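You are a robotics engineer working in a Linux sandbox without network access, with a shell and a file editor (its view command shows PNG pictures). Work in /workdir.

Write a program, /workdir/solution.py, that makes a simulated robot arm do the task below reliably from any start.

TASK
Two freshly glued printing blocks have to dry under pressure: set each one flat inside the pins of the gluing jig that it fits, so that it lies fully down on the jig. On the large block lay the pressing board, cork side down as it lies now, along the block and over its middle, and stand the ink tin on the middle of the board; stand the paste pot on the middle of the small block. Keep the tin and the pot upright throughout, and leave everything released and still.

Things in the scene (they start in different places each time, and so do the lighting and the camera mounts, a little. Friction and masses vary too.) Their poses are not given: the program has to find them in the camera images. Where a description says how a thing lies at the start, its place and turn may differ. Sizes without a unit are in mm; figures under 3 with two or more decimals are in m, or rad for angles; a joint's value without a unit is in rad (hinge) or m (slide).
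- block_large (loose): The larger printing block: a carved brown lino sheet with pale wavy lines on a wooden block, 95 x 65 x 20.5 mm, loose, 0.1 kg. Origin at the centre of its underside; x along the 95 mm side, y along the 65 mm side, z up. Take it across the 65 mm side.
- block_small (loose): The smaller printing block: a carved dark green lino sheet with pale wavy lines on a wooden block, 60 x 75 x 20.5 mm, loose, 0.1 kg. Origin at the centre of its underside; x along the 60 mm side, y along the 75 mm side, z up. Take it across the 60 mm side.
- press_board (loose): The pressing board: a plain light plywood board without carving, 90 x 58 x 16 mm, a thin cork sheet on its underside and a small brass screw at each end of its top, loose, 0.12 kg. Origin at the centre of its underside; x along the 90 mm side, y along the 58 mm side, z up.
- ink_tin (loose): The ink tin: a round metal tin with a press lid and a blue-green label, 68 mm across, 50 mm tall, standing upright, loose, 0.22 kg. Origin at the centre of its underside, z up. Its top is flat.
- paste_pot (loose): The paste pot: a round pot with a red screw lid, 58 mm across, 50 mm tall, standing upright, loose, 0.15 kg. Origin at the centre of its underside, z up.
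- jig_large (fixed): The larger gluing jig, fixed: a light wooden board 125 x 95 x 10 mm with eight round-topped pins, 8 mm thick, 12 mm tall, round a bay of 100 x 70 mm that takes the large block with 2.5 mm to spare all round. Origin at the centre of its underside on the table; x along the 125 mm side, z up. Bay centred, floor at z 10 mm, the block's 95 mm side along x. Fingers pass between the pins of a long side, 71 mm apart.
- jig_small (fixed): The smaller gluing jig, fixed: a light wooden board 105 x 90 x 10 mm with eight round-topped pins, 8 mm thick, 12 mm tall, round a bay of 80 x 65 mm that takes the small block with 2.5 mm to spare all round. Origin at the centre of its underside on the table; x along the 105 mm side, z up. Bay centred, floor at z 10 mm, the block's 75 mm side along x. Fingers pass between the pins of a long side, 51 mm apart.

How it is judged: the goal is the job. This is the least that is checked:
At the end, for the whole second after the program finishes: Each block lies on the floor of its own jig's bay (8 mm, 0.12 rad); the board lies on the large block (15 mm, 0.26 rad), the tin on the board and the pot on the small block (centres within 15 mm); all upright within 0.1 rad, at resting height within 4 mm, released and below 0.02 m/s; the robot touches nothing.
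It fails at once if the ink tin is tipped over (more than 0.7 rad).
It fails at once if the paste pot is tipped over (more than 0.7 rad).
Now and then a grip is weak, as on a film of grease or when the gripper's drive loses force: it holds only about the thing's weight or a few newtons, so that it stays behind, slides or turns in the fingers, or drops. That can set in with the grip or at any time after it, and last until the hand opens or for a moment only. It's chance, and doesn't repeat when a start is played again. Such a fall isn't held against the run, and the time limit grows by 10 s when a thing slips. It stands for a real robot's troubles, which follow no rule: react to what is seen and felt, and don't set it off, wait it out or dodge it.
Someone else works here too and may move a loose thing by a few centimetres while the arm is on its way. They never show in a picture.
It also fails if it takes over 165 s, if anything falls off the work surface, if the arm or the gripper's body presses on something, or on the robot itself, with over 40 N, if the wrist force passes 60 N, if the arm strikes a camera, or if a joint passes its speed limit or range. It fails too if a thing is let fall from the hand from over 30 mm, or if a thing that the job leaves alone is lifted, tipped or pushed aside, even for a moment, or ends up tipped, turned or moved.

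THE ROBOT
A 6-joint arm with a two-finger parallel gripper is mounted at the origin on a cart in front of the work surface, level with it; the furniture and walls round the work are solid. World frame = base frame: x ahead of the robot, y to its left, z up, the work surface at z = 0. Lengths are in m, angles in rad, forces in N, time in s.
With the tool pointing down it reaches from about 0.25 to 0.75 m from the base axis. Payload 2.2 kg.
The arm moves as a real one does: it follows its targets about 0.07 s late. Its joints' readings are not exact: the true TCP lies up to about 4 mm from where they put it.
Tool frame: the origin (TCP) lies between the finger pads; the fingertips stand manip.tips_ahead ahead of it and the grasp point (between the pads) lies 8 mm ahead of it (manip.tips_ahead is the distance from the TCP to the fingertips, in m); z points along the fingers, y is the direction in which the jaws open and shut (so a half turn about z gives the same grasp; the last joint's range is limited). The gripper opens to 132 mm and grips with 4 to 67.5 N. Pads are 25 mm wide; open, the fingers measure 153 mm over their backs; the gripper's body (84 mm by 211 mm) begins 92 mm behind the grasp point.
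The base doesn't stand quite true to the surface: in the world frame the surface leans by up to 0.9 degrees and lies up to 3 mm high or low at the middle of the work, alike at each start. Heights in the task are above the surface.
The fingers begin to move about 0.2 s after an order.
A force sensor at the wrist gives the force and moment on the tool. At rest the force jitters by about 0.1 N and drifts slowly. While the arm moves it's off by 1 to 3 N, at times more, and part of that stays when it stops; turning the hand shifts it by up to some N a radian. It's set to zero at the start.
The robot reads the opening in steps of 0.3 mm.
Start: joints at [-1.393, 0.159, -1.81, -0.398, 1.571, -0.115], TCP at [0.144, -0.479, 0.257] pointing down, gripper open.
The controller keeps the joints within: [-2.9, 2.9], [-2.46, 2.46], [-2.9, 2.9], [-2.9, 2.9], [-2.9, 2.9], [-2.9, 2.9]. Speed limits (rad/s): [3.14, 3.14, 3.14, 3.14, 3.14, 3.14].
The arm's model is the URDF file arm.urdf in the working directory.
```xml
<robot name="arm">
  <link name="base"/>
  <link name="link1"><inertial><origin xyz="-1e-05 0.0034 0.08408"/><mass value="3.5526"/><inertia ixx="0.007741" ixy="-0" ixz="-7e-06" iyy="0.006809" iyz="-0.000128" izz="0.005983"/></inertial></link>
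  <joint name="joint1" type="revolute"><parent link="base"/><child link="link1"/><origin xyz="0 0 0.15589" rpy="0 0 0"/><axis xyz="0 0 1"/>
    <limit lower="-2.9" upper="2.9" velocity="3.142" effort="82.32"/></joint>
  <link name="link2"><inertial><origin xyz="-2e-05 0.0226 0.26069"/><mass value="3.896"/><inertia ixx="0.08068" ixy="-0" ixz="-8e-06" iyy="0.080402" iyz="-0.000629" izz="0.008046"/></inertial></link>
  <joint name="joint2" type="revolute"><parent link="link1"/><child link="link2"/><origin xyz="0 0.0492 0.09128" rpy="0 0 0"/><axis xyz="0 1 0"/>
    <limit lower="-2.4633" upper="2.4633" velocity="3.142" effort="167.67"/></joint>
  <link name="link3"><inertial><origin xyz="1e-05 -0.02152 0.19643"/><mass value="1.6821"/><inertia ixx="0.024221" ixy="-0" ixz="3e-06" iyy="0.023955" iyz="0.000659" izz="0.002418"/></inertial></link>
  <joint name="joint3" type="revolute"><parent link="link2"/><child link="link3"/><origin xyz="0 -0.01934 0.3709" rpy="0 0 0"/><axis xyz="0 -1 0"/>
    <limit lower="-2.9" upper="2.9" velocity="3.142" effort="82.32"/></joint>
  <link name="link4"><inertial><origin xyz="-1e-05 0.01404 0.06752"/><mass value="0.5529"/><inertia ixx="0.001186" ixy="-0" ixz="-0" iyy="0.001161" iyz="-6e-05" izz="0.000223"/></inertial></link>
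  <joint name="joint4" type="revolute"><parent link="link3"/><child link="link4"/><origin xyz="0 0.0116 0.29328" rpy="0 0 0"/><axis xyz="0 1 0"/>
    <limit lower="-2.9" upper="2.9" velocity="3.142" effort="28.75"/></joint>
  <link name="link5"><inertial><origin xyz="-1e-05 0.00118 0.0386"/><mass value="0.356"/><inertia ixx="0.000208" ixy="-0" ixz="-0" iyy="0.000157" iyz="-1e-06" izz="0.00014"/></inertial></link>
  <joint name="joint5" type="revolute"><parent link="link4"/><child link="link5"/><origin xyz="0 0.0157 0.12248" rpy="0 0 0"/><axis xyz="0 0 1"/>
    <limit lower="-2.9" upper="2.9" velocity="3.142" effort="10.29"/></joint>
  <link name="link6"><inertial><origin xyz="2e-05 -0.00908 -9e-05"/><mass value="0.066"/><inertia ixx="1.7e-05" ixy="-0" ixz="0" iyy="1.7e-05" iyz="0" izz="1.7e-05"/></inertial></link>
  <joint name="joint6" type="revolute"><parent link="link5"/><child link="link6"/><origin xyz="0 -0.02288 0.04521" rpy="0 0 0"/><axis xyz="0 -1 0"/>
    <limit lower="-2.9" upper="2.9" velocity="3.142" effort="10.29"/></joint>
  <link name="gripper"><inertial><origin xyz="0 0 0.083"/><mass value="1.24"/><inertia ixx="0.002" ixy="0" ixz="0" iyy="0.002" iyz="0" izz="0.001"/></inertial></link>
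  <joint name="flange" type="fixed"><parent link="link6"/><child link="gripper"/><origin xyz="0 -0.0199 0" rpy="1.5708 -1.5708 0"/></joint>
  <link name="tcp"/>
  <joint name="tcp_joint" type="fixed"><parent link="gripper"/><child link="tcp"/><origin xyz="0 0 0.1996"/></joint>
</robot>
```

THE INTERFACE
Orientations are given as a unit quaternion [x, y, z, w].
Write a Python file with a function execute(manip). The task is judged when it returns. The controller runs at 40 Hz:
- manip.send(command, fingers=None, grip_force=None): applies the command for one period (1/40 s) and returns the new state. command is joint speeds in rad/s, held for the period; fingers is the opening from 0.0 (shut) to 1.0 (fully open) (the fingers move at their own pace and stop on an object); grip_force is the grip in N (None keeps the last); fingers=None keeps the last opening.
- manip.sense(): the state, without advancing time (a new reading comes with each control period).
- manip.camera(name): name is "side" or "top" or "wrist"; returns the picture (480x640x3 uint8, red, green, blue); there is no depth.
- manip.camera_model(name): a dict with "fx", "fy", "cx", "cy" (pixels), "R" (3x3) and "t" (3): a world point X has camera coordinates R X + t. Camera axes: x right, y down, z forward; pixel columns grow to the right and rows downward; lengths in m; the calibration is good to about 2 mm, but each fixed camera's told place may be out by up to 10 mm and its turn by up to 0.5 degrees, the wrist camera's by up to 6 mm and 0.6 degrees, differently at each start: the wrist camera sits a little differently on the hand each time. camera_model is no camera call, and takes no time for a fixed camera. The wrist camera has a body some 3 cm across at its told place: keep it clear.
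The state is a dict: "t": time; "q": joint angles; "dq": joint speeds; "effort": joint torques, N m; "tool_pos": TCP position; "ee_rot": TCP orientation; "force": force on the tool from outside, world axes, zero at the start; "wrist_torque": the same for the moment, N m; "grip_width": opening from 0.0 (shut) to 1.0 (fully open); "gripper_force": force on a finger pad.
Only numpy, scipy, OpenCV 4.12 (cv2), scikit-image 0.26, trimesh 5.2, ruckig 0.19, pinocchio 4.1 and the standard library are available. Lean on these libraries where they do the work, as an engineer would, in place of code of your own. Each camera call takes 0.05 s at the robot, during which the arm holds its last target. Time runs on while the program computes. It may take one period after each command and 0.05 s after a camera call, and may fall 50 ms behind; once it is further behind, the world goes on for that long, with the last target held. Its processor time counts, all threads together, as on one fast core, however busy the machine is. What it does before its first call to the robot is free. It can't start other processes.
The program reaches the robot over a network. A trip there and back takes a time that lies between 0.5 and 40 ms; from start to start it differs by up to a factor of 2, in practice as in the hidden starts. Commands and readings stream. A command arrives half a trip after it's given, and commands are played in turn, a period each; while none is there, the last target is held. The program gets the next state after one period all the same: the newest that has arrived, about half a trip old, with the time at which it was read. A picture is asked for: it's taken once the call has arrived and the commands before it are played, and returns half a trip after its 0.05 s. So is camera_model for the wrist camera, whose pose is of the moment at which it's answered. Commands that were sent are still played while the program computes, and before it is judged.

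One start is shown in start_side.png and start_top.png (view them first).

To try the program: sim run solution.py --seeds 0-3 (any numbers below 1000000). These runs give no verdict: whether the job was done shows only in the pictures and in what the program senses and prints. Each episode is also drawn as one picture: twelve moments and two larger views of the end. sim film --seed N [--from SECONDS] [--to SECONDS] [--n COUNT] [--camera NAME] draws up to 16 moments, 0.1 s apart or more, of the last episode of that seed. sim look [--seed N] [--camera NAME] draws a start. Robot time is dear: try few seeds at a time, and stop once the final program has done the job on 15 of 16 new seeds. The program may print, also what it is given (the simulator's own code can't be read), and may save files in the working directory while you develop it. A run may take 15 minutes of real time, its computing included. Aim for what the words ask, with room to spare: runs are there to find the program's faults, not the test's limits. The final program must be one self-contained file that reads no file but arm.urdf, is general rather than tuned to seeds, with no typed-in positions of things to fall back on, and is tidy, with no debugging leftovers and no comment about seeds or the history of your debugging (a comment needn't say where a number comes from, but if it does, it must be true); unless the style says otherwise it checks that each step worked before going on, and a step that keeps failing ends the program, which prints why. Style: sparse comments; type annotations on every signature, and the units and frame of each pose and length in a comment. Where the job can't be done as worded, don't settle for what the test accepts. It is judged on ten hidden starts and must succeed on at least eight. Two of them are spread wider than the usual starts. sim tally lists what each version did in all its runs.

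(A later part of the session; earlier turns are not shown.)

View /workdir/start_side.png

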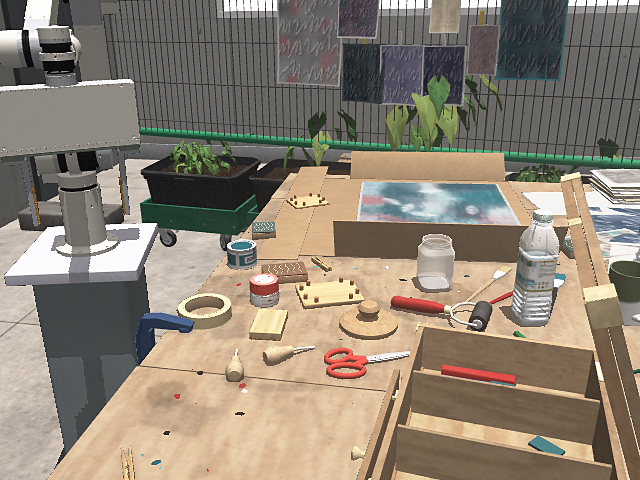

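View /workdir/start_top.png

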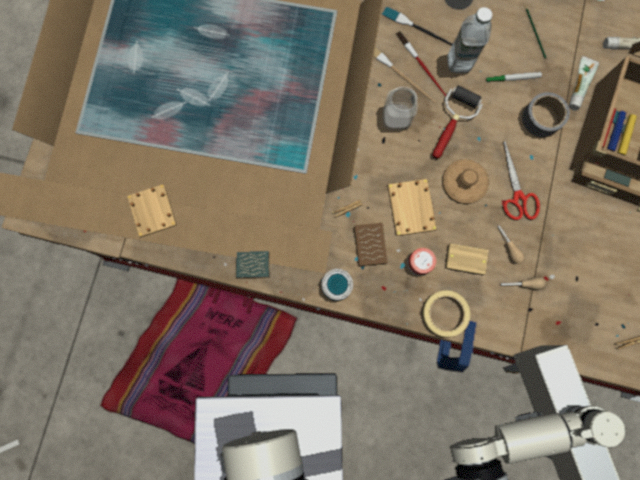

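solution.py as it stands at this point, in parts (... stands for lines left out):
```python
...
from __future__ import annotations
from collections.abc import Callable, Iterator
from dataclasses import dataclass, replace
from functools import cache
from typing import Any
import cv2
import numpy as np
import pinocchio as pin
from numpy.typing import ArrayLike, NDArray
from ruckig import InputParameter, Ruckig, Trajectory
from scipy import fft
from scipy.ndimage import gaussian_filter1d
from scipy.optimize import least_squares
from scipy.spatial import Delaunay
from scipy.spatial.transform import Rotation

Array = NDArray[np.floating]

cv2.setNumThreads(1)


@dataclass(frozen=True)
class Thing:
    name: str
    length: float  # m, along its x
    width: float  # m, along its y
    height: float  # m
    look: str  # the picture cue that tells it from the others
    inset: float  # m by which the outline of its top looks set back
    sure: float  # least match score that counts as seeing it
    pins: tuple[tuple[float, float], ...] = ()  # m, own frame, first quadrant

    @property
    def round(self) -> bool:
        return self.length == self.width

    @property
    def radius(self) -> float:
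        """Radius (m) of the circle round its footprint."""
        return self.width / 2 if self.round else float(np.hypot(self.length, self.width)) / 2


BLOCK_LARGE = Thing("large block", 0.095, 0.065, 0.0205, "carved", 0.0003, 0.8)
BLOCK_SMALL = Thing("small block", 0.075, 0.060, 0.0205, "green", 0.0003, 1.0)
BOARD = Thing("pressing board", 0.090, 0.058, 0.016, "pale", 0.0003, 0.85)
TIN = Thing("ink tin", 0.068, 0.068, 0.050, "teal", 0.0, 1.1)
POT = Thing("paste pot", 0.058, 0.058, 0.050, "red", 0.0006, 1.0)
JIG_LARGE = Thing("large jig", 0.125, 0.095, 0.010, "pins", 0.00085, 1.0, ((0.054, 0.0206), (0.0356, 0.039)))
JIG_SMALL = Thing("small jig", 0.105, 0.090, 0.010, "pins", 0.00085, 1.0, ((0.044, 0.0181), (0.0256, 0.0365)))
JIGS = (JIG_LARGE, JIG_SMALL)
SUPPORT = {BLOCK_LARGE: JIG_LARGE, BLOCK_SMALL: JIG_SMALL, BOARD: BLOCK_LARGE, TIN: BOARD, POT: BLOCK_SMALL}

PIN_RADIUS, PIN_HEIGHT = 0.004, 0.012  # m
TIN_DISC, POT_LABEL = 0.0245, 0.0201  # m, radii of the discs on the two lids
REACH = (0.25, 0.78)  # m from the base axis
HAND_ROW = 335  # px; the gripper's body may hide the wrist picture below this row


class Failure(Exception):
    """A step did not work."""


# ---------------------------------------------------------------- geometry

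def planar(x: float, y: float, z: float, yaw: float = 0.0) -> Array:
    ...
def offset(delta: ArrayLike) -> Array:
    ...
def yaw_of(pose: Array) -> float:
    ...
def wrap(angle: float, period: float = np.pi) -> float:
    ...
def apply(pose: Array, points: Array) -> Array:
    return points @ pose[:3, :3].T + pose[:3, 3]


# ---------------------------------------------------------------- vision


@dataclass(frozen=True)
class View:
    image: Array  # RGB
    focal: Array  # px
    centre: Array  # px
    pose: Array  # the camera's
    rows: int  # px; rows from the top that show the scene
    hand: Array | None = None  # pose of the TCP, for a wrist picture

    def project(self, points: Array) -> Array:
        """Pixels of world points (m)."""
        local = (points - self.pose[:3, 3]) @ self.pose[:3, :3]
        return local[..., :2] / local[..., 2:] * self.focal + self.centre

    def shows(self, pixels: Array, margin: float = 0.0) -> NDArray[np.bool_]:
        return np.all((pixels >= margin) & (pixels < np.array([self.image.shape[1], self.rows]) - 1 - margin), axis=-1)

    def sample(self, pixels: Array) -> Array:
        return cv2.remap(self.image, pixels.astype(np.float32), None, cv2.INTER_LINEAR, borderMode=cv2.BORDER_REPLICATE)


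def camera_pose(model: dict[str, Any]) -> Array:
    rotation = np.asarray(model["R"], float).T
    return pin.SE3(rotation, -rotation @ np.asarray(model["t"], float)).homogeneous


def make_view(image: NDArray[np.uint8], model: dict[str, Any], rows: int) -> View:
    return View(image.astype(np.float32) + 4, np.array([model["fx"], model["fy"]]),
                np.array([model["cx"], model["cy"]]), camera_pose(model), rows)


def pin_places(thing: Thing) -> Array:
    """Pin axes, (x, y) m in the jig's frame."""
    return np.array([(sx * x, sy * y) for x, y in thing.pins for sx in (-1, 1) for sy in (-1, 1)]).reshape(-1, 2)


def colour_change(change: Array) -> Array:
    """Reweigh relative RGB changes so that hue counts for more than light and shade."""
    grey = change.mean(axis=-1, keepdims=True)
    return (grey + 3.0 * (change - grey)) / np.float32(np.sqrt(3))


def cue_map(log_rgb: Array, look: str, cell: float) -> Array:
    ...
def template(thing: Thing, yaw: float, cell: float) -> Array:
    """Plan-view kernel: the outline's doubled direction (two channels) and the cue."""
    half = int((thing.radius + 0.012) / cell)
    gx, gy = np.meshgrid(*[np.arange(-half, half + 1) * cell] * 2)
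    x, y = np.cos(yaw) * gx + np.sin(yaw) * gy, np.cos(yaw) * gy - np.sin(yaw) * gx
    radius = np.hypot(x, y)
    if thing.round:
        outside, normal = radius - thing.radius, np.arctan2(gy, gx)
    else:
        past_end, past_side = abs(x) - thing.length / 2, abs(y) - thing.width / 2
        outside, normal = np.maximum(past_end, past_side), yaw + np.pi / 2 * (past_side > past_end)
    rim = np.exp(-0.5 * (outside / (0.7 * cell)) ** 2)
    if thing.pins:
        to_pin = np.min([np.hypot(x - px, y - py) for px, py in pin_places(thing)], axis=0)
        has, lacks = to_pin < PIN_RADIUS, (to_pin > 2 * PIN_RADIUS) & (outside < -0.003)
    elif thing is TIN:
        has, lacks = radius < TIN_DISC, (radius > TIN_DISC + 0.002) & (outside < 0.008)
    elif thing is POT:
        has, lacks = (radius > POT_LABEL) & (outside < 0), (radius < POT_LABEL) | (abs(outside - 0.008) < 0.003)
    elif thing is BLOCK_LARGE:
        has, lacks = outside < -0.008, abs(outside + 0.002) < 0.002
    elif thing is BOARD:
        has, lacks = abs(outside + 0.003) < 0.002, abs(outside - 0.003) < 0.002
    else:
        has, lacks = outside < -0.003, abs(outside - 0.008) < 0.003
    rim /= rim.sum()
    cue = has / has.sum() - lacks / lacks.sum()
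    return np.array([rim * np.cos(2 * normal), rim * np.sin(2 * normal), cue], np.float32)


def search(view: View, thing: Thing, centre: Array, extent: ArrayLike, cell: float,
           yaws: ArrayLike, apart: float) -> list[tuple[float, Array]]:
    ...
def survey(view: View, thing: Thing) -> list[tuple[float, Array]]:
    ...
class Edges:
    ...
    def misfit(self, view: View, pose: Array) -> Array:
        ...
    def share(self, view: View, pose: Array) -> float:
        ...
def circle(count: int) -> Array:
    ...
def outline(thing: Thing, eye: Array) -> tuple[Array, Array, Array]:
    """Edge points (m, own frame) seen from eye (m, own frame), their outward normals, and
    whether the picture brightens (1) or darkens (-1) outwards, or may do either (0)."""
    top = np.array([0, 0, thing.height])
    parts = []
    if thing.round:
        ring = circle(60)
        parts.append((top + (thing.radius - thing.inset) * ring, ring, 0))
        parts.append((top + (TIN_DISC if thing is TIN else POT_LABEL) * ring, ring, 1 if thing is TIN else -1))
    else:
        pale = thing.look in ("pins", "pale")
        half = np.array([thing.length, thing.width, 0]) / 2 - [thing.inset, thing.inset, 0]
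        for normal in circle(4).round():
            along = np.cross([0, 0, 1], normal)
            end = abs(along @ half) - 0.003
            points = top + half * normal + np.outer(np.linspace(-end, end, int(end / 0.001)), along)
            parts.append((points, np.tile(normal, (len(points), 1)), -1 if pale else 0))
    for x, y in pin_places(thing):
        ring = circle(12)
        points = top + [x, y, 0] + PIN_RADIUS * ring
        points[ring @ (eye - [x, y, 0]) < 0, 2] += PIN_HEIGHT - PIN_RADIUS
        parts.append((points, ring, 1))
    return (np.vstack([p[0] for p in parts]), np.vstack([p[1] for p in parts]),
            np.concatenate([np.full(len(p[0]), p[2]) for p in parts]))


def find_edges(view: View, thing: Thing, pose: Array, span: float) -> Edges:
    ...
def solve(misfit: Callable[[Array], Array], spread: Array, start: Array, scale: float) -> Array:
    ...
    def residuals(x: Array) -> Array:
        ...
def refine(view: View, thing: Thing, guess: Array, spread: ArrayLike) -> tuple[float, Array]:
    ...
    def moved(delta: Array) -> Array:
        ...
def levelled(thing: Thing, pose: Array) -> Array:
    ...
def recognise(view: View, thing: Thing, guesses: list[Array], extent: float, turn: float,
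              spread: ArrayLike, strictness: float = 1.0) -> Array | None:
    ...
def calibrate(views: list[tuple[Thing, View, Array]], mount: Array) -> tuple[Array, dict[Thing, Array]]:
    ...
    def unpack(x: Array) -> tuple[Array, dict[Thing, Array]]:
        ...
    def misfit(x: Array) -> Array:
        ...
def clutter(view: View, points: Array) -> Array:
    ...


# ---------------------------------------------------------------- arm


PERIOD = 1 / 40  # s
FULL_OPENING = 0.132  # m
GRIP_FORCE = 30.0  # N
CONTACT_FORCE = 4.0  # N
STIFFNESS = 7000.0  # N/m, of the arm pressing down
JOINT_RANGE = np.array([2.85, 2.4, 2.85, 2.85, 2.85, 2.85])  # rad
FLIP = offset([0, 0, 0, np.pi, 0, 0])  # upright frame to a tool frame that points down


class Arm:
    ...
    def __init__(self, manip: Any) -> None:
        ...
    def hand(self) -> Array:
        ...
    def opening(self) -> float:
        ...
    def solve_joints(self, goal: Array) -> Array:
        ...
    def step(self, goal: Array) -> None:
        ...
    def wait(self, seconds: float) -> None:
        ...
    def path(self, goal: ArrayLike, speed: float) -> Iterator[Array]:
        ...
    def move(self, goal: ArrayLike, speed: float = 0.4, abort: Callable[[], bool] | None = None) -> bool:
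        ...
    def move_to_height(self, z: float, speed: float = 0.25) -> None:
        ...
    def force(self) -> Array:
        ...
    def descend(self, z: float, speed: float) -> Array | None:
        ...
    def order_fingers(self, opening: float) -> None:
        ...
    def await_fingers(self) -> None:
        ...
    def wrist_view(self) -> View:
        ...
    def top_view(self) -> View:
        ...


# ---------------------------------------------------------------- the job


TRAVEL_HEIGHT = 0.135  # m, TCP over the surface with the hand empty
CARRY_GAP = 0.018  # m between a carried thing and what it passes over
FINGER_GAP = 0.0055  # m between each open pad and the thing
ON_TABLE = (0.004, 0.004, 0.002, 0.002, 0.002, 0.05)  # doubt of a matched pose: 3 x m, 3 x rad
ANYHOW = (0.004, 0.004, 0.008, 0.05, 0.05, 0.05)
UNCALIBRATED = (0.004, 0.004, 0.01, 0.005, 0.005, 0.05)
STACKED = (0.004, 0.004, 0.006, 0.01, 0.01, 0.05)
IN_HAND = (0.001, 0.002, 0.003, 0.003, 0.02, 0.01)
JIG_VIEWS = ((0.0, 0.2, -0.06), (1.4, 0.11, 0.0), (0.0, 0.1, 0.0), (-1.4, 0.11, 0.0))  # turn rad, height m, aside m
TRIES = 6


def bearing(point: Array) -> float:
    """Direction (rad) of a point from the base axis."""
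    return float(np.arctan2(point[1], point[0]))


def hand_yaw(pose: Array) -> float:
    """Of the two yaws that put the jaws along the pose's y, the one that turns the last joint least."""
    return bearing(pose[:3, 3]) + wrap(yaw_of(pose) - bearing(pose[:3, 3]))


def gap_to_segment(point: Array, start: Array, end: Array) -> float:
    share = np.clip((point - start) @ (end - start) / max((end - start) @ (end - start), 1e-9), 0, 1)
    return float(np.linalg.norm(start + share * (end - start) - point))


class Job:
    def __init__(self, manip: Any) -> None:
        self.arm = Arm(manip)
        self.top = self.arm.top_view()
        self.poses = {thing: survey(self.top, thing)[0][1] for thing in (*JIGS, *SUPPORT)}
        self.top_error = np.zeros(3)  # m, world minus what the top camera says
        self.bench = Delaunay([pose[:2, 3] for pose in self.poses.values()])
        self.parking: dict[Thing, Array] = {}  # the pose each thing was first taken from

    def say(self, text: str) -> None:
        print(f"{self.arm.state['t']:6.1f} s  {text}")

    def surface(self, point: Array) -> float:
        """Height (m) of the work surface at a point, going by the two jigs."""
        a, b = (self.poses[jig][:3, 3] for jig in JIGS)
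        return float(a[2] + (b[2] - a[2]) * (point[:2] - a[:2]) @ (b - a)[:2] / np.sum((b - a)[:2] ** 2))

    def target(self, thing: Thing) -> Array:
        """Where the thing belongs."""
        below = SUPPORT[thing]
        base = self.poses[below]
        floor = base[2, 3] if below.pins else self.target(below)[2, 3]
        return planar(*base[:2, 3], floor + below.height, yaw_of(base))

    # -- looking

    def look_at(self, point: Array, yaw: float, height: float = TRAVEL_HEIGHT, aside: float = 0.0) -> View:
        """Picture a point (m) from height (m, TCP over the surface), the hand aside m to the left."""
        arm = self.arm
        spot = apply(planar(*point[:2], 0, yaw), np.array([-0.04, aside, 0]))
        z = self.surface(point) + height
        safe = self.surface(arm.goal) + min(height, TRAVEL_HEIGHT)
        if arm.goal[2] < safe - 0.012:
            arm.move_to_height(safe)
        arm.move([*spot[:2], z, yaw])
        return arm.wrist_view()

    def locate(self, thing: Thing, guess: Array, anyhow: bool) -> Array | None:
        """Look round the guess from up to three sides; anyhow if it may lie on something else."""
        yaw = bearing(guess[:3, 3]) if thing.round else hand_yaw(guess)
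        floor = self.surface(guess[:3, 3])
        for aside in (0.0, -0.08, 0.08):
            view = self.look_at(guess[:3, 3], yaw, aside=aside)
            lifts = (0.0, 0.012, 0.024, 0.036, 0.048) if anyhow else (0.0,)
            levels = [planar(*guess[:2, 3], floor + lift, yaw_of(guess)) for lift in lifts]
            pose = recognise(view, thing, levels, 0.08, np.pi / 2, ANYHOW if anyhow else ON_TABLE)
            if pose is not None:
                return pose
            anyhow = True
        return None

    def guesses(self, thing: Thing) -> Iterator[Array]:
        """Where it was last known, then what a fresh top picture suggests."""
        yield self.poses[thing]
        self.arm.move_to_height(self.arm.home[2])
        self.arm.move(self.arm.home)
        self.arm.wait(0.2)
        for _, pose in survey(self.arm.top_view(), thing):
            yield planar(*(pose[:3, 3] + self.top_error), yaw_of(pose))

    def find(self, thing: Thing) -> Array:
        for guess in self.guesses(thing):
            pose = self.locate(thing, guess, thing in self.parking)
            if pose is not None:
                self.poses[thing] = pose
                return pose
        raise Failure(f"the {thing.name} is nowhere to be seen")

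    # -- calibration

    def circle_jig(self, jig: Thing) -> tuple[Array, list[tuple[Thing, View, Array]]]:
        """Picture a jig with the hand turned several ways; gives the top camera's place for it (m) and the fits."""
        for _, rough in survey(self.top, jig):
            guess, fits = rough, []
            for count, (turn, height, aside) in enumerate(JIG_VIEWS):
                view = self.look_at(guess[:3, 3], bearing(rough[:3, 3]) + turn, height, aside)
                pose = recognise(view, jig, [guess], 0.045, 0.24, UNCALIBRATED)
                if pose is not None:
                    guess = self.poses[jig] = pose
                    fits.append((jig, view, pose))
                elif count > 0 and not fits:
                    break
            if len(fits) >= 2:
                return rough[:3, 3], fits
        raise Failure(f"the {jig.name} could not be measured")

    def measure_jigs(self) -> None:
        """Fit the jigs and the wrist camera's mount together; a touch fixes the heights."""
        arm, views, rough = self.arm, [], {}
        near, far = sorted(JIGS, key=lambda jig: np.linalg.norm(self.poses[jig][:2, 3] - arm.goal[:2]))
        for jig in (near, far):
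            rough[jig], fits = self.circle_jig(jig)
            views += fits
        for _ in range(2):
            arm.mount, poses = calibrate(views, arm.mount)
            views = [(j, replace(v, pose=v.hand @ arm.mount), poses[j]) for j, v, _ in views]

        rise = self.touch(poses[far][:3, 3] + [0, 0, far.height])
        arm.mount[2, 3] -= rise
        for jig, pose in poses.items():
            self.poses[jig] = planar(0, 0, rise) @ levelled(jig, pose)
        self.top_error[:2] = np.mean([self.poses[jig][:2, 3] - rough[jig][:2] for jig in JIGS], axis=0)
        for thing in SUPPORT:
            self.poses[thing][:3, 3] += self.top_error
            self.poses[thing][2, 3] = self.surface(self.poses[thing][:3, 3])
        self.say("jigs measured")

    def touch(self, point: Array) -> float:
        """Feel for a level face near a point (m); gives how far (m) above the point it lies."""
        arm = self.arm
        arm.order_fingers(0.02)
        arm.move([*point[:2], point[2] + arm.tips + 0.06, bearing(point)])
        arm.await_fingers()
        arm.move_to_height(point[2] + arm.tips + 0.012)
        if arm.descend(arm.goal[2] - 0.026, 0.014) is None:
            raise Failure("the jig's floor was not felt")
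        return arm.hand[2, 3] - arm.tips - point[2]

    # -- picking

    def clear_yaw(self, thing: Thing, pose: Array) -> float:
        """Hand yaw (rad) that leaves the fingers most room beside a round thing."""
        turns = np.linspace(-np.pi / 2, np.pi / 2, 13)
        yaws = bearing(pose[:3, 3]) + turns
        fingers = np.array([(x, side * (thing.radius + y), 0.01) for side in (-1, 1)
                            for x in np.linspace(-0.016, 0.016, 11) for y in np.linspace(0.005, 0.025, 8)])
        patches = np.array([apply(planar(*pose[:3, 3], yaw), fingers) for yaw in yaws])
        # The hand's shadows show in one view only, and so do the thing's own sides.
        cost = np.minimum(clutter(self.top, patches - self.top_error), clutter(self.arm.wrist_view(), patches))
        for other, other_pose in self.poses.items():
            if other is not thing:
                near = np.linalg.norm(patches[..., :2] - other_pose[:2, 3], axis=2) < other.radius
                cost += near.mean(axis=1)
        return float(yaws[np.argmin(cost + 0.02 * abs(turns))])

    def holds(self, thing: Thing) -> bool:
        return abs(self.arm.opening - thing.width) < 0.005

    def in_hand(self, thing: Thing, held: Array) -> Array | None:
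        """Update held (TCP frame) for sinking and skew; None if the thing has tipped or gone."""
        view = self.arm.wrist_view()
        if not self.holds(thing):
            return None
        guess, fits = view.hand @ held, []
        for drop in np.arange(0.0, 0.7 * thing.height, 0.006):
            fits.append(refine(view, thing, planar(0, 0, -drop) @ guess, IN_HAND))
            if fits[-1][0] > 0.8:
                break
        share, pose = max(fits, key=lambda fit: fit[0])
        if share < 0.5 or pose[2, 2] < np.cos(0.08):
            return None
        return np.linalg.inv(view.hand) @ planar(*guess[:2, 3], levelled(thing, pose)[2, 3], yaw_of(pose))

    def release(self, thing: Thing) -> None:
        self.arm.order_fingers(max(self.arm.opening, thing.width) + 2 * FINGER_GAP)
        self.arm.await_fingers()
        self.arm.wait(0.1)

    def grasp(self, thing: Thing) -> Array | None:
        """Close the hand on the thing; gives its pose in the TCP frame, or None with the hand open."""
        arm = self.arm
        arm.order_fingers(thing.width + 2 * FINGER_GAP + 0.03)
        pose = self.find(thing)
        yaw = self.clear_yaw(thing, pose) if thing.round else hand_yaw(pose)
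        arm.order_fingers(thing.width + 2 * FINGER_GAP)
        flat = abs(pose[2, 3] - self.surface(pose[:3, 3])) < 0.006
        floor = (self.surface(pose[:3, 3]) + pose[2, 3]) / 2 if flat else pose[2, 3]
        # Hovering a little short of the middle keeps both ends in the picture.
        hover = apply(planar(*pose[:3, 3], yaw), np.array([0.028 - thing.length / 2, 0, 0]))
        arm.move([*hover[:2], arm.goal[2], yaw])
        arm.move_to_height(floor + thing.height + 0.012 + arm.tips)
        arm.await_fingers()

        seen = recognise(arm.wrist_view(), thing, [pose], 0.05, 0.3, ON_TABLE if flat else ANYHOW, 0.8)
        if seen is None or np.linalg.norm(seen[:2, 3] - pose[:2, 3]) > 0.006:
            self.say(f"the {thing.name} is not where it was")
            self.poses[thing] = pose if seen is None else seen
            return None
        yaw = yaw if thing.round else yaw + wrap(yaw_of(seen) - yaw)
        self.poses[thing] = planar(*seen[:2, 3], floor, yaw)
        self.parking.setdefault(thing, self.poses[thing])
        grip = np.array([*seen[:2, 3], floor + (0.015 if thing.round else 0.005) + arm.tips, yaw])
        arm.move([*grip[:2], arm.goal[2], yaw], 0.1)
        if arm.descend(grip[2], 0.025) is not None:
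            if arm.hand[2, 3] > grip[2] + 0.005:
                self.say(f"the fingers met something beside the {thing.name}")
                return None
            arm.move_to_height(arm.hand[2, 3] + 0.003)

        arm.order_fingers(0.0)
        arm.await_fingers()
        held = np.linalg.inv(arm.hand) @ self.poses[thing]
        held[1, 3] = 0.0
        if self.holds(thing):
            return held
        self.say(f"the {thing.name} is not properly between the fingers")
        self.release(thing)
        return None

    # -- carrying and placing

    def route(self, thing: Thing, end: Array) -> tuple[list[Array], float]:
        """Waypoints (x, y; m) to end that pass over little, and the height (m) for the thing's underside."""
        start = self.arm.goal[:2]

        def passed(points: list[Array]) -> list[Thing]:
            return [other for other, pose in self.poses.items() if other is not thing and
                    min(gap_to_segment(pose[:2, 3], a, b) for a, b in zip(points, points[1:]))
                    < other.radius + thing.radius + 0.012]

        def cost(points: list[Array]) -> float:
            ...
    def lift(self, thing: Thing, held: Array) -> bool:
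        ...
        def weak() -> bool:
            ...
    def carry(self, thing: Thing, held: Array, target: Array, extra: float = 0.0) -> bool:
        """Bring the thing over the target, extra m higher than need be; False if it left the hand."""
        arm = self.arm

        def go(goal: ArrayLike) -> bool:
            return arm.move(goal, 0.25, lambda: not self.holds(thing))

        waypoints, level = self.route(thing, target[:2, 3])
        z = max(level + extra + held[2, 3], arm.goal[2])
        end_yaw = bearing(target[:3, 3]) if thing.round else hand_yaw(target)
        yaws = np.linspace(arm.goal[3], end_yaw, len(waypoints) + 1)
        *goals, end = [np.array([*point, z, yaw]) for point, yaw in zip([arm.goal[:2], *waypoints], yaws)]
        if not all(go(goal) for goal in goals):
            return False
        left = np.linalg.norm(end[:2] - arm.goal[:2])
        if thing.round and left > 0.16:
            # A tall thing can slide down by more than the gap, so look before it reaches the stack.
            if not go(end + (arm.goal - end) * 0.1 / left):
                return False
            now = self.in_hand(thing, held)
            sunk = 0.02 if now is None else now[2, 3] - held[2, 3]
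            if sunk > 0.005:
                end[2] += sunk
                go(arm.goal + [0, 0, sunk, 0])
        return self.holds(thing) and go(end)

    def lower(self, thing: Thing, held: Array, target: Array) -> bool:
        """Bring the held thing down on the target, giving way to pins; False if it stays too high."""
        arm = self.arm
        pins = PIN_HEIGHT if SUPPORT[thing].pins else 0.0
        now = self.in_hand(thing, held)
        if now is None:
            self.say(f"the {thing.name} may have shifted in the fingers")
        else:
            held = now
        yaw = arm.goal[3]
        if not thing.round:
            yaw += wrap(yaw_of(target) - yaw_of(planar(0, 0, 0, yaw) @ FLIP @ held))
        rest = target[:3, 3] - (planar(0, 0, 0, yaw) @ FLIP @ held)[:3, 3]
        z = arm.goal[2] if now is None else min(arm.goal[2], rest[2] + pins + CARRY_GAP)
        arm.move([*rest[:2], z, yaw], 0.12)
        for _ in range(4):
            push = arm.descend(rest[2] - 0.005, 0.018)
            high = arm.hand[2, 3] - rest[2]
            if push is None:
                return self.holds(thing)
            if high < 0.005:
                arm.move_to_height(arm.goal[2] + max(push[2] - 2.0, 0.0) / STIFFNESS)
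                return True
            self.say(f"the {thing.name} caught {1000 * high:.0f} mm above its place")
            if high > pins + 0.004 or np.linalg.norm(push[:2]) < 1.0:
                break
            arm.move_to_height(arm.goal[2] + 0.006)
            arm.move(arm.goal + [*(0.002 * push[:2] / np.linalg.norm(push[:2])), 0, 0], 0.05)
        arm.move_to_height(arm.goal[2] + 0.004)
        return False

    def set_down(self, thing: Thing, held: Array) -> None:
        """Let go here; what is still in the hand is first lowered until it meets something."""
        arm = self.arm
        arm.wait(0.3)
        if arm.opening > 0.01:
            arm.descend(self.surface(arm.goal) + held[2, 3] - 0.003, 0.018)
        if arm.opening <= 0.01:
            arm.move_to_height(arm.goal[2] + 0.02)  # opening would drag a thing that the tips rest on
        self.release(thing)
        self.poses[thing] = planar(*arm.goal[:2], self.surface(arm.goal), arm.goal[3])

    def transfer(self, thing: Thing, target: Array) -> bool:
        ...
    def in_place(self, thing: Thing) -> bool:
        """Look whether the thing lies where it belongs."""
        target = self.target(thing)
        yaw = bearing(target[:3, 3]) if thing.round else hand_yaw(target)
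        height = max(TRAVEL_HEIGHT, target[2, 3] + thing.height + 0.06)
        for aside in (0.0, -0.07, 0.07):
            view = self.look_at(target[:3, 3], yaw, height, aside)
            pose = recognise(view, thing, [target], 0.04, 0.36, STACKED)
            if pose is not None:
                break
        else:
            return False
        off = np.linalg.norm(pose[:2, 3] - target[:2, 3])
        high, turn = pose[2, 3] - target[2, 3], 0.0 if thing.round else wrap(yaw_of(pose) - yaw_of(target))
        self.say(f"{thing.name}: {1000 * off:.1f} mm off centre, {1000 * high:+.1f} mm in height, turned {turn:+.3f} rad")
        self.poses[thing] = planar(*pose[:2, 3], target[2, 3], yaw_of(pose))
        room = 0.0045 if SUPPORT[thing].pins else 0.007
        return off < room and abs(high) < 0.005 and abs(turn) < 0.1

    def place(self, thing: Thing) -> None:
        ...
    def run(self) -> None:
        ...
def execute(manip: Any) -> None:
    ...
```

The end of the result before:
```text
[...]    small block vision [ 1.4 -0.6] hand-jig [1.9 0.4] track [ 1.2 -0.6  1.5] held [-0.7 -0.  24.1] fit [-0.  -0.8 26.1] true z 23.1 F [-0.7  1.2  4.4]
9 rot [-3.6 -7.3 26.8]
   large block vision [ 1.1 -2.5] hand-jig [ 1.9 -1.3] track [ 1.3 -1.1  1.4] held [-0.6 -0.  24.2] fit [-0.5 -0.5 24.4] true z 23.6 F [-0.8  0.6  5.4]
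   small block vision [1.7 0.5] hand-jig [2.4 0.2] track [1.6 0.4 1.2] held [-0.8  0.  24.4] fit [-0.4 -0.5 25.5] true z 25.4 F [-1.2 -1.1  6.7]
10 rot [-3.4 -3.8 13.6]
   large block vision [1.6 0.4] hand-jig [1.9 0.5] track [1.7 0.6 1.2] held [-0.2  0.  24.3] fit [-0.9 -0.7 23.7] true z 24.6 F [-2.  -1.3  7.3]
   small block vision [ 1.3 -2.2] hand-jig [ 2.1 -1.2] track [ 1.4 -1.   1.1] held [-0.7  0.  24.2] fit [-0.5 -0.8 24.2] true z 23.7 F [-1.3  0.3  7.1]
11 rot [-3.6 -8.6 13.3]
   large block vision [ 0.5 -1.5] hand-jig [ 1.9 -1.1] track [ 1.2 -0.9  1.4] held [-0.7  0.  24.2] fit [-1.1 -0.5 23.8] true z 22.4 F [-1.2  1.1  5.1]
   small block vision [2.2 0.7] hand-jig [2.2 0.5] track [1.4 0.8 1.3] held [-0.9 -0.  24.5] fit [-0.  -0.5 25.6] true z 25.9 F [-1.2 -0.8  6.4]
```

```bash
cd /workdir; python - <<'E'
exec(open('ed.py').read())
rep('''def colour_change(''','''def beyond(thing: Thing, x: Array, y: Array) -> Array:
    """How far (m) points of the thing's frame lie outside its footprint; negative inside."""
    if thing.round:
        return np.hypot(x, y) - thing.radius
    return np.maximum(abs(x) - thing.length / 2, abs(y) - thing.width / 2)


def to_pins(thing: Thing, x: Array, y: Array) -> Array:
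    """Distance (m) from points of the thing's frame to the nearest pin axis."""
    return np.min([np.full_like(x, np.inf), *(np.hypot(x - px, y - py) for px, py in pin_places(thing))], axis=0)


def colour_change(''')
between('''    if thing.round:
        outside, normal''','''    rim = np.exp''','''    outside = beyond(thing, x, y)
    on_side = abs(y) - thing.width / 2 > abs(x) - thing.length / 2
    normal = np.arctan2(gy, gx) if thing.round else yaw + np.pi / 2 * on_side
''')
rep("np.min([np.hypot(x - px, y - py) for px, py in pin_places(thing)], axis=0)","to_pins(thing, x, y)")
rep('''def bearing(''','''@dataclass(frozen=True)
class Grip:
    span: float  # m across the thing
    turn: float  # rad from the thing's x to the hand's
    along: float  # m from the thing's middle, along the hand's x
    tips: float  # m, fingertips over the thing's underside
    gap: float  # m between each open pad and the thing
    cost: float  # how much less it is liked than the plain grip
    low: bool  # whether the fingertips go down among flat clutter

    def fingers(self, pose: Array) -> Array:
        """Points (m, world) all over the undersides of the open fingers, for a thing at pose."""
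        points = [(x, side * (self.span / 2 + self.gap + y), self.tips) for side in (-1, 1)
                  for x in np.linspace(-PAD_WIDTH / 2, PAD_WIDTH / 2, 11) for y in np.linspace(0, FINGER_THICKNESS, 5)]
        return apply(pose @ planar(0, 0, 0, self.turn) @ planar(self.along, 0, 0), np.array(points))


def grips(thing: Thing) -> list[Grip]:
    """Ways to take a thing that still let it be set in its place."""
    if thing.round:
        ways = [(thing.width, turn, 0.0, tips, 0.02 * abs(turn) + extra, not extra)
                for turn in np.linspace(-np.pi / 2, np.pi / 2, 13) for tips, extra in ((0.015, 0.0), (0.029, 0.15))]
    elif thing is BOARD:
        ways = [(thing.width, 0.0, along, 0.005, 6 * abs(along), True) for along in np.linspace(-0.024, 0.024, 9)]
        ways += [(thing.length, np.pi / 2, along, 0.005, 0.35 + 6 * abs(along), True) for along in (-0.01, 0.0, 0.01)]
    else:
        # A low grip must pass between the jig's pins; a high one stays above them.
        room = SUPPORT[thing].pins[1][0] - PIN_RADIUS - PAD_WIDTH / 2 - 0.004
        high = PIN_HEIGHT + 0.001
        ways = [(thing.width, 0.0, along, 0.005, 6 * abs(along), True) for along in np.linspace(-room, room, 5)]
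        ways += [(thing.width, 0.0, along, high, 0.2 + 6 * abs(along), False) for along in np.linspace(-0.02, 0.02, 5)]
        ways += [(thing.length, np.pi / 2, 0.0, high, 0.5, False)]
    return [Grip(span, turn, along, tips, gap, cost + extra, low)
            for span, turn, along, tips, cost, low in ways for gap, extra in ((0.0055, 0.0), (0.0035, 0.08))]


def bearing(''')
rep("FINGER_GAP = 0.0055  # m between each open pad and the thing\n","")
rep("GRIP_FORCE = ","PAD_WIDTH, FINGER_THICKNESS = 0.025, 0.0105  # m\nDRIFT = 0.001  # m by which joint friction carries a descending hand away from the base\nGRIP_FORCE = ")
between("def hand_yaw(","def gap_to_segment",'''def hand_yaw(thing: Thing, pose: Array, turn: float = 0.0) -> float:
    """The hand's yaw (rad) over a thing, turn rad from its x, that turns the last joint least."""
    outward = bearing(pose[:3, 3])
    return outward if thing.round else outward + wrap(yaw_of(pose) + turn - outward)


''')
s=s.replace("bearing(guess[:3, 3]) if thing.round else hand_yaw(guess)","hand_yaw(thing, guess)")
rep("end_yaw = bearing(target[:3, 3]) if thing.round else hand_yaw(target)","end_yaw = hand_yaw(thing, target, self.grip.turn)")
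rep("yaw = bearing(target[:3, 3]) if thing.round else hand_yaw(target)","yaw = hand_yaw(thing, target)")
rep("first taken from\n","first taken from\n        self.bumps: list[Array] = []  # points (m) under the fingers when they met something unseen\n        self.grip = grips(BLOCK_LARGE)[0]\n")
between("    def clear_yaw(","    def in_hand(",'''    def neighbours(self, thing: Thing) -> list[Thing]:
        place = self.poses[thing][:2, 3]
        return [other for other, pose in self.poses.items() if other is not thing and
                np.linalg.norm(pose[:2, 3] - place) < thing.radius + other.radius + 0.05]

    def blocked(self, thing: Thing, points: Array) -> NDArray[np.bool_]:
        """Which points (m) lie in or too near the other things, or where the fingers met something."""
        hit = np.zeros(len(points), bool)
        for other in self.neighbours(thing):
            x, y, z = apply(np.linalg.inv(self.poses[other]), points).T
            hit |= (beyond(other, x, y) < 0.003) & (z < other.height + 0.002)
            hit |= (to_pins(other, x, y) < PIN_RADIUS + 0.003) & (z < other.height + PIN_HEIGHT + 0.002)
        for bump in self.bumps:
            hit |= (cdist(points[:, :2], bump[:, :2]).min(axis=1) < 0.003) & (points[:, 2] < bump[0, 2] + 0.001)
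        return hit

    def choose_grip(self, thing: Thing, pose: Array) -> Grip:
        """The grip that leaves the fingers most room; the hand is where it has just seen the thing."""
        view = self.arm.wrist_view()
        for other in self.neighbours(thing):
            if not other.pins and other not in self.parking:
                seen = recognise(view, other, [self.poses[other]], 0.045, 0.4, ON_TABLE)
                self.poses[other] = self.poses[other] if seen is None else seen
        ways = grips(thing)
        fingers = np.array([grip.fingers(pose) for grip in ways])
        ground = np.dstack([fingers[..., :2], np.full(fingers.shape[:2], pose[2, 3] + 0.005)])
        # The hand's shadows show in one view only, and so do the thing's own sides.
        busy = np.minimum(clutter(self.top, ground - self.top_error), clutter(view, ground))
        hits = self.blocked(thing, fingers.reshape(-1, 3)).reshape(len(ways), -1).mean(axis=1)
        costs = [grip.cost + edgy * (1.0 if grip.low else 0.3) + (hit > 0) + 4 * hit
                 for grip, edgy, hit in zip(ways, busy, hits)]
        return ways[int(np.argmin(costs))]

    def holds(self) -> bool:
        return abs(self.arm.opening - self.grip.span) < 0.005

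''')
s=s.replace("self.holds(thing)","self.holds()").replace("self.release(thing)","self.release()")
rep("from scipy.spatial.transform","from scipy.spatial.distance import cdist\nfrom scipy.spatial.transform")
between("    def release(","    # -- carrying",'''    def release(self) -> None:
        self.arm.order_fingers(max(self.arm.opening, self.grip.span) + 2 * self.grip.gap)
        self.arm.await_fingers()
        self.arm.wait(0.1)

    def grasp(self, thing: Thing) -> Array | None:
        """Close the hand on the thing; gives its pose in the TCP frame, or None with the hand open."""
        arm = self.arm
        found = self.find(thing)
        flat = abs(found[2, 3] - self.surface(found[:3, 3])) < 0.006
        floor = (self.surface(found[:3, 3]) + found[2, 3]) / 2 if flat else found[2, 3]
        pose = planar(*found[:2, 3], floor, hand_yaw(thing, found))
        grip = self.grip = self.choose_grip(thing, pose)
        yaw = yaw_of(pose) + grip.turn if thing.round else hand_yaw(thing, pose, grip.turn)
        along = grip.along * np.cos(yaw - yaw_of(pose) - grip.turn)
        arm.order_fingers(grip.span + 2 * grip.gap)

        # Hovering a little short of the middle keeps both ends in the picture.
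        hover = apply(planar(*pose[:3, 3], yaw), np.array([0.028 - (thing.length + thing.width - grip.span) / 2, 0, 0]))
        tops = [self.poses[other][2, 3] + other.height for other in self.neighbours(thing)]
        arm.move([*hover[:2], arm.goal[2], yaw])
        arm.move_to_height(max([floor + thing.height, *tops]) + 0.012 + arm.tips)
        arm.await_fingers()
        seen = recognise(arm.wrist_view(), thing, [pose], 0.05, 0.3, ON_TABLE if flat else ANYHOW, 0.8)
        if seen is None or np.linalg.norm(seen[:2, 3] - pose[:2, 3]) > 0.006:
            self.say(f"the {thing.name} is not where it was")
            self.poses[thing] = pose if seen is None else seen
            return None

        skew = 0.0 if thing.round else wrap(yaw_of(seen) - yaw_of(pose))
        pose = self.poses[thing] = planar(*seen[:2, 3], floor, yaw_of(pose) + skew)
        self.parking.setdefault(thing, pose)
        place = apply(planar(*pose[:3, 3], yaw + skew), np.array([along, 0, grip.tips + arm.tips]))
        arm.move([*aim(place)[:2], arm.goal[2], yaw + skew], 0.1)
        if arm.descend(place[2], 0.025) is not None:
            high = arm.hand[2, 3] - place[2]
            arm.move_to_height(arm.hand[2, 3] + 0.003)
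            if high > 0.003:
                self.say(f"the fingers met something beside the {thing.name}")
                self.bumps.append(grip.fingers(pose) + [0, 0, high])
                return None

        arm.order_fingers(0.0)
        arm.await_fingers()
        if not self.holds():
            self.say(f"the {thing.name} is not properly between the fingers")
            self.release()
            return None
        held = np.linalg.inv(arm.hand) @ pose
        held[1, 3] = 0.0
        return held

''')
rep("def hand_yaw(",'''def aim(point: Array) -> Array:
    """Where (m) to send a descending hand so that it arrives at the point."""
    return point - DRIFT * np.array([np.cos(bearing(point)), np.sin(bearing(point)), 0.0])


def hand_yaw(''')
rep("arm.move([*rest[:2], z, yaw], 0.12)","arm.move([*aim(rest)[:2], z, yaw], 0.12)")
rep("self.poses[thing] = planar(*arm.goal[:2], self.surface(arm.goal), arm.goal[3])","self.poses[thing] = planar(*(arm.hand @ held)[:2, 3], self.surface(arm.goal), yaw_of(arm.hand @ held))")
rep("< other.radius + thing.radius + 0.012]","< other.radius + thing.radius + 0.02]")
rep("        arm.order_fingers(0.02)\n","        arm.order_fingers(0.02)\n")
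rep('''        arm.move([*spot[:2], z, yaw])
''','''        arm.order_fingers(max(arm.fingers * FULL_OPENING, 0.1))
        arm.move([*spot[:2], z, yaw])
''')
save()
E
cat >> hook.txt <<'E'
_cg,_cl=Job.choose_grip,clutter
_C=[]
def clutter(v,p):
    r=_cl(v,p);_C.append(r);return r
def cg(self,th,p):
    g=_cg(self,th,p);W=grips(th);i=W.index(g);k=int(np.argmin([w.cost for w in W]))
    print('   grip %s turn %.2f along %.3f tips %.3f gap %.4f | top/wrist chosen %.2f %.2f plain %.2f %.2f'%(th.name,g.turn,g.along,g.tips,g.gap,_C[-2][i],_C[-1][i],_C[-2][k],_C[-1][k]));return g
Job.choose_grip=cg
E
cat solution.py hook.txt > dev.py; sim run dev.py --seeds 3,9,17,20
```

```text
seed 3: ran (109.82 s, 2.75 s of it while the program computed)
  peaks (forces smoothed over 0.04 s; joint_speed as a share of its limit): {'wrist_N': 24.14, 'joint_speed': 0.56}; upsets: ['block_large was moved 25 mm at 4.7 s']
  printed:
      18.4 s  jigs measured
       grip large block turn 1.57 along 0.000 tips 0.013 gap 0.0055 | top/wrist chosen 0.43 0.12 plain 0.54 0.22
      34.8 s  large block: 1.1 mm off centre, -0.2 mm in height, turned -0.003 rad
       grip small block turn 0.00 along 0.000 tips 0.005 gap 0.0055 | top/wrist chosen 0.22 0.14 plain 0.22 0.14
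      50.0 s  small block: 1.5 mm off centre, -2.4 mm in height, turned -0.002 rad
       grip pressing board turn 0.00 along 0.000 tips 0.005 gap 0.0055 | top/wrist chosen 0.08 0.00 plain 0.08 0.00
      63.8 s  pressing board: 12.6 mm off centre, -4.1 mm in height, turned +0.002 rad
       grip pressing board turn 0.00 along 0.000 tips 0.005 gap 0.0055 | top/wrist chosen 0.41 0.20 plain 0.41 0.20
      74.6 s  pressing board: 1.0 mm off centre, -0.3 mm in height, turned -0.000 rad
       grip ink tin turn 0.79 along 0.000 tips 0.015 gap 0.0055 | top/wrist chosen 0.42 0.12 plain 0.23 0.29
      91.7 s  ink tin: 0.6 mm off centre, -1.0 mm in height, turned +0.000 rad
       grip paste pot turn 0.52 along 0.000 tips 0.015 gap 0.0055 | top/wrist chosen 0.37 0.13 plain 0.51 0.28
     106.4 s  paste pot: 1.5 mm off centre, -2.0 mm in height, turned +0.000 rad
     108.4 s  ink tin: 0.8 mm off centre, -0.8 mm in height, turned +0.000 rad
     108.4 s  done
    d/r13.pkl
seed 9: ran (95.65 s, 2.71 s of it while the program computed)
  peaks (forces smoothed over 0.04 s; joint_speed as a share of its limit): {'wrist_N': 22.05, 'joint_speed': 0.56}; upsets: ['block_large was moved 22 mm at 3.4 s']
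  printed:
      18.4 s  jigs measured
       grip large block turn 0.00 along -0.008 tips 0.005 gap 0.0055 | top/wrist chosen 0.41 0.08 plain 0.40 0.13
      36.0 s  large block: 1.1 mm off centre, +1.3 mm in height, turned -0.003 rad
       grip small block turn 0.00 along 0.000 tips 0.005 gap 0.0055 | top/wrist chosen 0.18 0.00 plain 0.18 0.00
      50.5 s  small block: 1.4 mm off centre, -1.2 mm in height, turned -0.002 rad
       grip pressing board turn 0.00 along 0.000 tips 0.005 gap 0.0055 | top/wrist chosen 0.30 0.01 plain 0.30 0.01
      64.2 s  pressing board: 1.8 mm off centre, -1.4 mm in height, turned -0.002 rad
       grip ink tin turn 0.26 along 0.000 tips 0.015 gap 0.0055 | top/wrist chosen 0.28 0.12 plain 0.33 0.16
      77.3 s  ink tin: 0.7 mm off centre, +0.2 mm in height, turned +0.000 rad
       grip paste pot turn 0.26 along 0.000 tips 0.015 gap 0.0055 | top/wrist chosen 0.21 0.12 plain 0.24 0.14
      92.0 s  paste pot: 1.9 mm off centre, -1.6 mm in height, turned +0.000 rad
      94.2 s  ink tin: 1.0 mm off centre, +0.3 mm in height, turned +0.000 rad
      94.2 s  done
    d/r12.pkl
seed 17: ran (108.58 s, 3.45 s of it while the program computed)
  peaks (forces smoothed over 0.04 s; joint_speed as a share of its limit): {'wrist_N': 22.95, 'joint_speed': 0.56}
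  printed:
      18.8 s  jigs measured
       grip large block turn 0.00 along 0.000 tips 0.005 gap 0.0055 | top/wrist chosen 0.32 0.00 plain 0.32 0.00
      36.2 s  large block: 1.1 mm off centre, -0.3 mm in height, turned -0.000 rad
       grip small block turn 0.00 along 0.000 tips 0.005 gap 0.0055 | top/wrist chosen 0.09 0.00 plain 0.09 0.00
      49.8 s  small block: 1.7 mm off centre, +0.7 mm in height, turned +0.002 rad
       grip pressing board turn 0.00 along 0.018 tips 0.005 gap 0.0055 | top/wrist chosen 0.15 0.00 plain 0.25 0.12
      58.1 s  the pressing board slipped
       grip pressing board turn 0.00 along 0.018 tips 0.005 gap 0.0055 | top/wrist chosen 0.15 0.00 plain 0.25 0.15
      72.4 s  the pressing board caught 8 mm above its place
      76.0 s  pressing board: 2.2 mm off centre, -1.6 mm in height, turned -0.007 rad
       grip ink tin turn 0.26 along 0.000 tips 0.015 gap 0.0055 | top/wrist chosen 0.18 0.14 plain 0.23 0.16
      90.3 s  ink tin: 1.6 mm off centre, -1.3 mm in height, turned +0.000 rad
       grip paste pot turn 0.26 along 0.000 tips 0.015 gap 0.0055 | top/wrist chosen 0.21 0.13 plain 0.24 0.14
     105.3 s  paste pot: 1.8 mm off centre, +0.7 mm in height, turned +0.000 rad
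     107.2 s  ink tin: 1.3 mm off centre, -1.3 mm in height, turned +0.000 rad
     107.2 s  done
    d/r14.pkl
seed 20: ran (120.35 s, 3.12 s of it while the program computed)
  peaks (forces smoothed over 0.04 s; joint_speed as a share of its limit): {'wrist_N': 24.16, 'joint_speed': 0.62}; upsets: ['block_large was moved 26 mm at 1.6 s']
  printed:
      18.7 s  jigs measured
       grip large block turn 0.00 along 0.000 tips 0.005 gap 0.0055 | top/wrist chosen 0.69 0.08 plain 0.69 0.08
      37.7 s  large block: 0.7 mm off centre, -1.0 mm in height, turned +0.001 rad
       grip small block turn 0.00 along -0.003 tips 0.005 gap 0.0055 | top/wrist chosen 0.71 0.06 plain 0.70 0.08
      49.1 s  the small block caught 6 mm above its place
      50.5 s  the small block caught 5 mm above its place
      52.0 s  the small block caught 6 mm above its place
      53.3 s  the small block caught 8 mm above its place
       grip small block turn 0.00 along -0.005 tips 0.005 gap 0.0055 | top/wrist chosen 0.72 0.09 plain 0.67 0.17
      74.5 s  small block: 1.3 mm off centre, -2.1 mm in height, turned -0.002 rad
       grip pressing board turn 0.00 along 0.000 tips 0.005 gap 0.0055 | top/wrist chosen 0.33 0.11 plain 0.33 0.11
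      89.5 s  pressing board: 0.9 mm off centre, +0.3 mm in height, turned +0.002 rad
       grip ink tin turn 0.52 along 0.000 tips 0.015 gap 0.0055 | top/wrist chosen 0.33 0.17 plain 0.47 0.25
     102.5 s  ink tin: 0.7 mm off centre, +0.1 mm in height, turned +0.000 rad
       grip paste pot turn 0.00 along 0.000 tips 0.015 gap 0.0055 | top/wrist chosen 0.48 0.09 plain 0.48 0.09
     116.9 s  paste pot: 1.5 mm off centre, -1.7 mm in height, turned +0.000 rad
     118.9 s  ink tin: 1.0 mm off centre, +0.3 mm in height, turned +0.000 rad
     118.9 s  done
    d/r15.pkl
seed 3 drawn, picture: /workdir/pics/film_16_3.png
seed 9 drawn, picture: /workdir/pics/film_16_9.png
seed 17 drawn, picture: /workdir/pics/film_16_17.png
seed 20 drawn, picture: /workdir/pics/film_16_20.png
4 run
```

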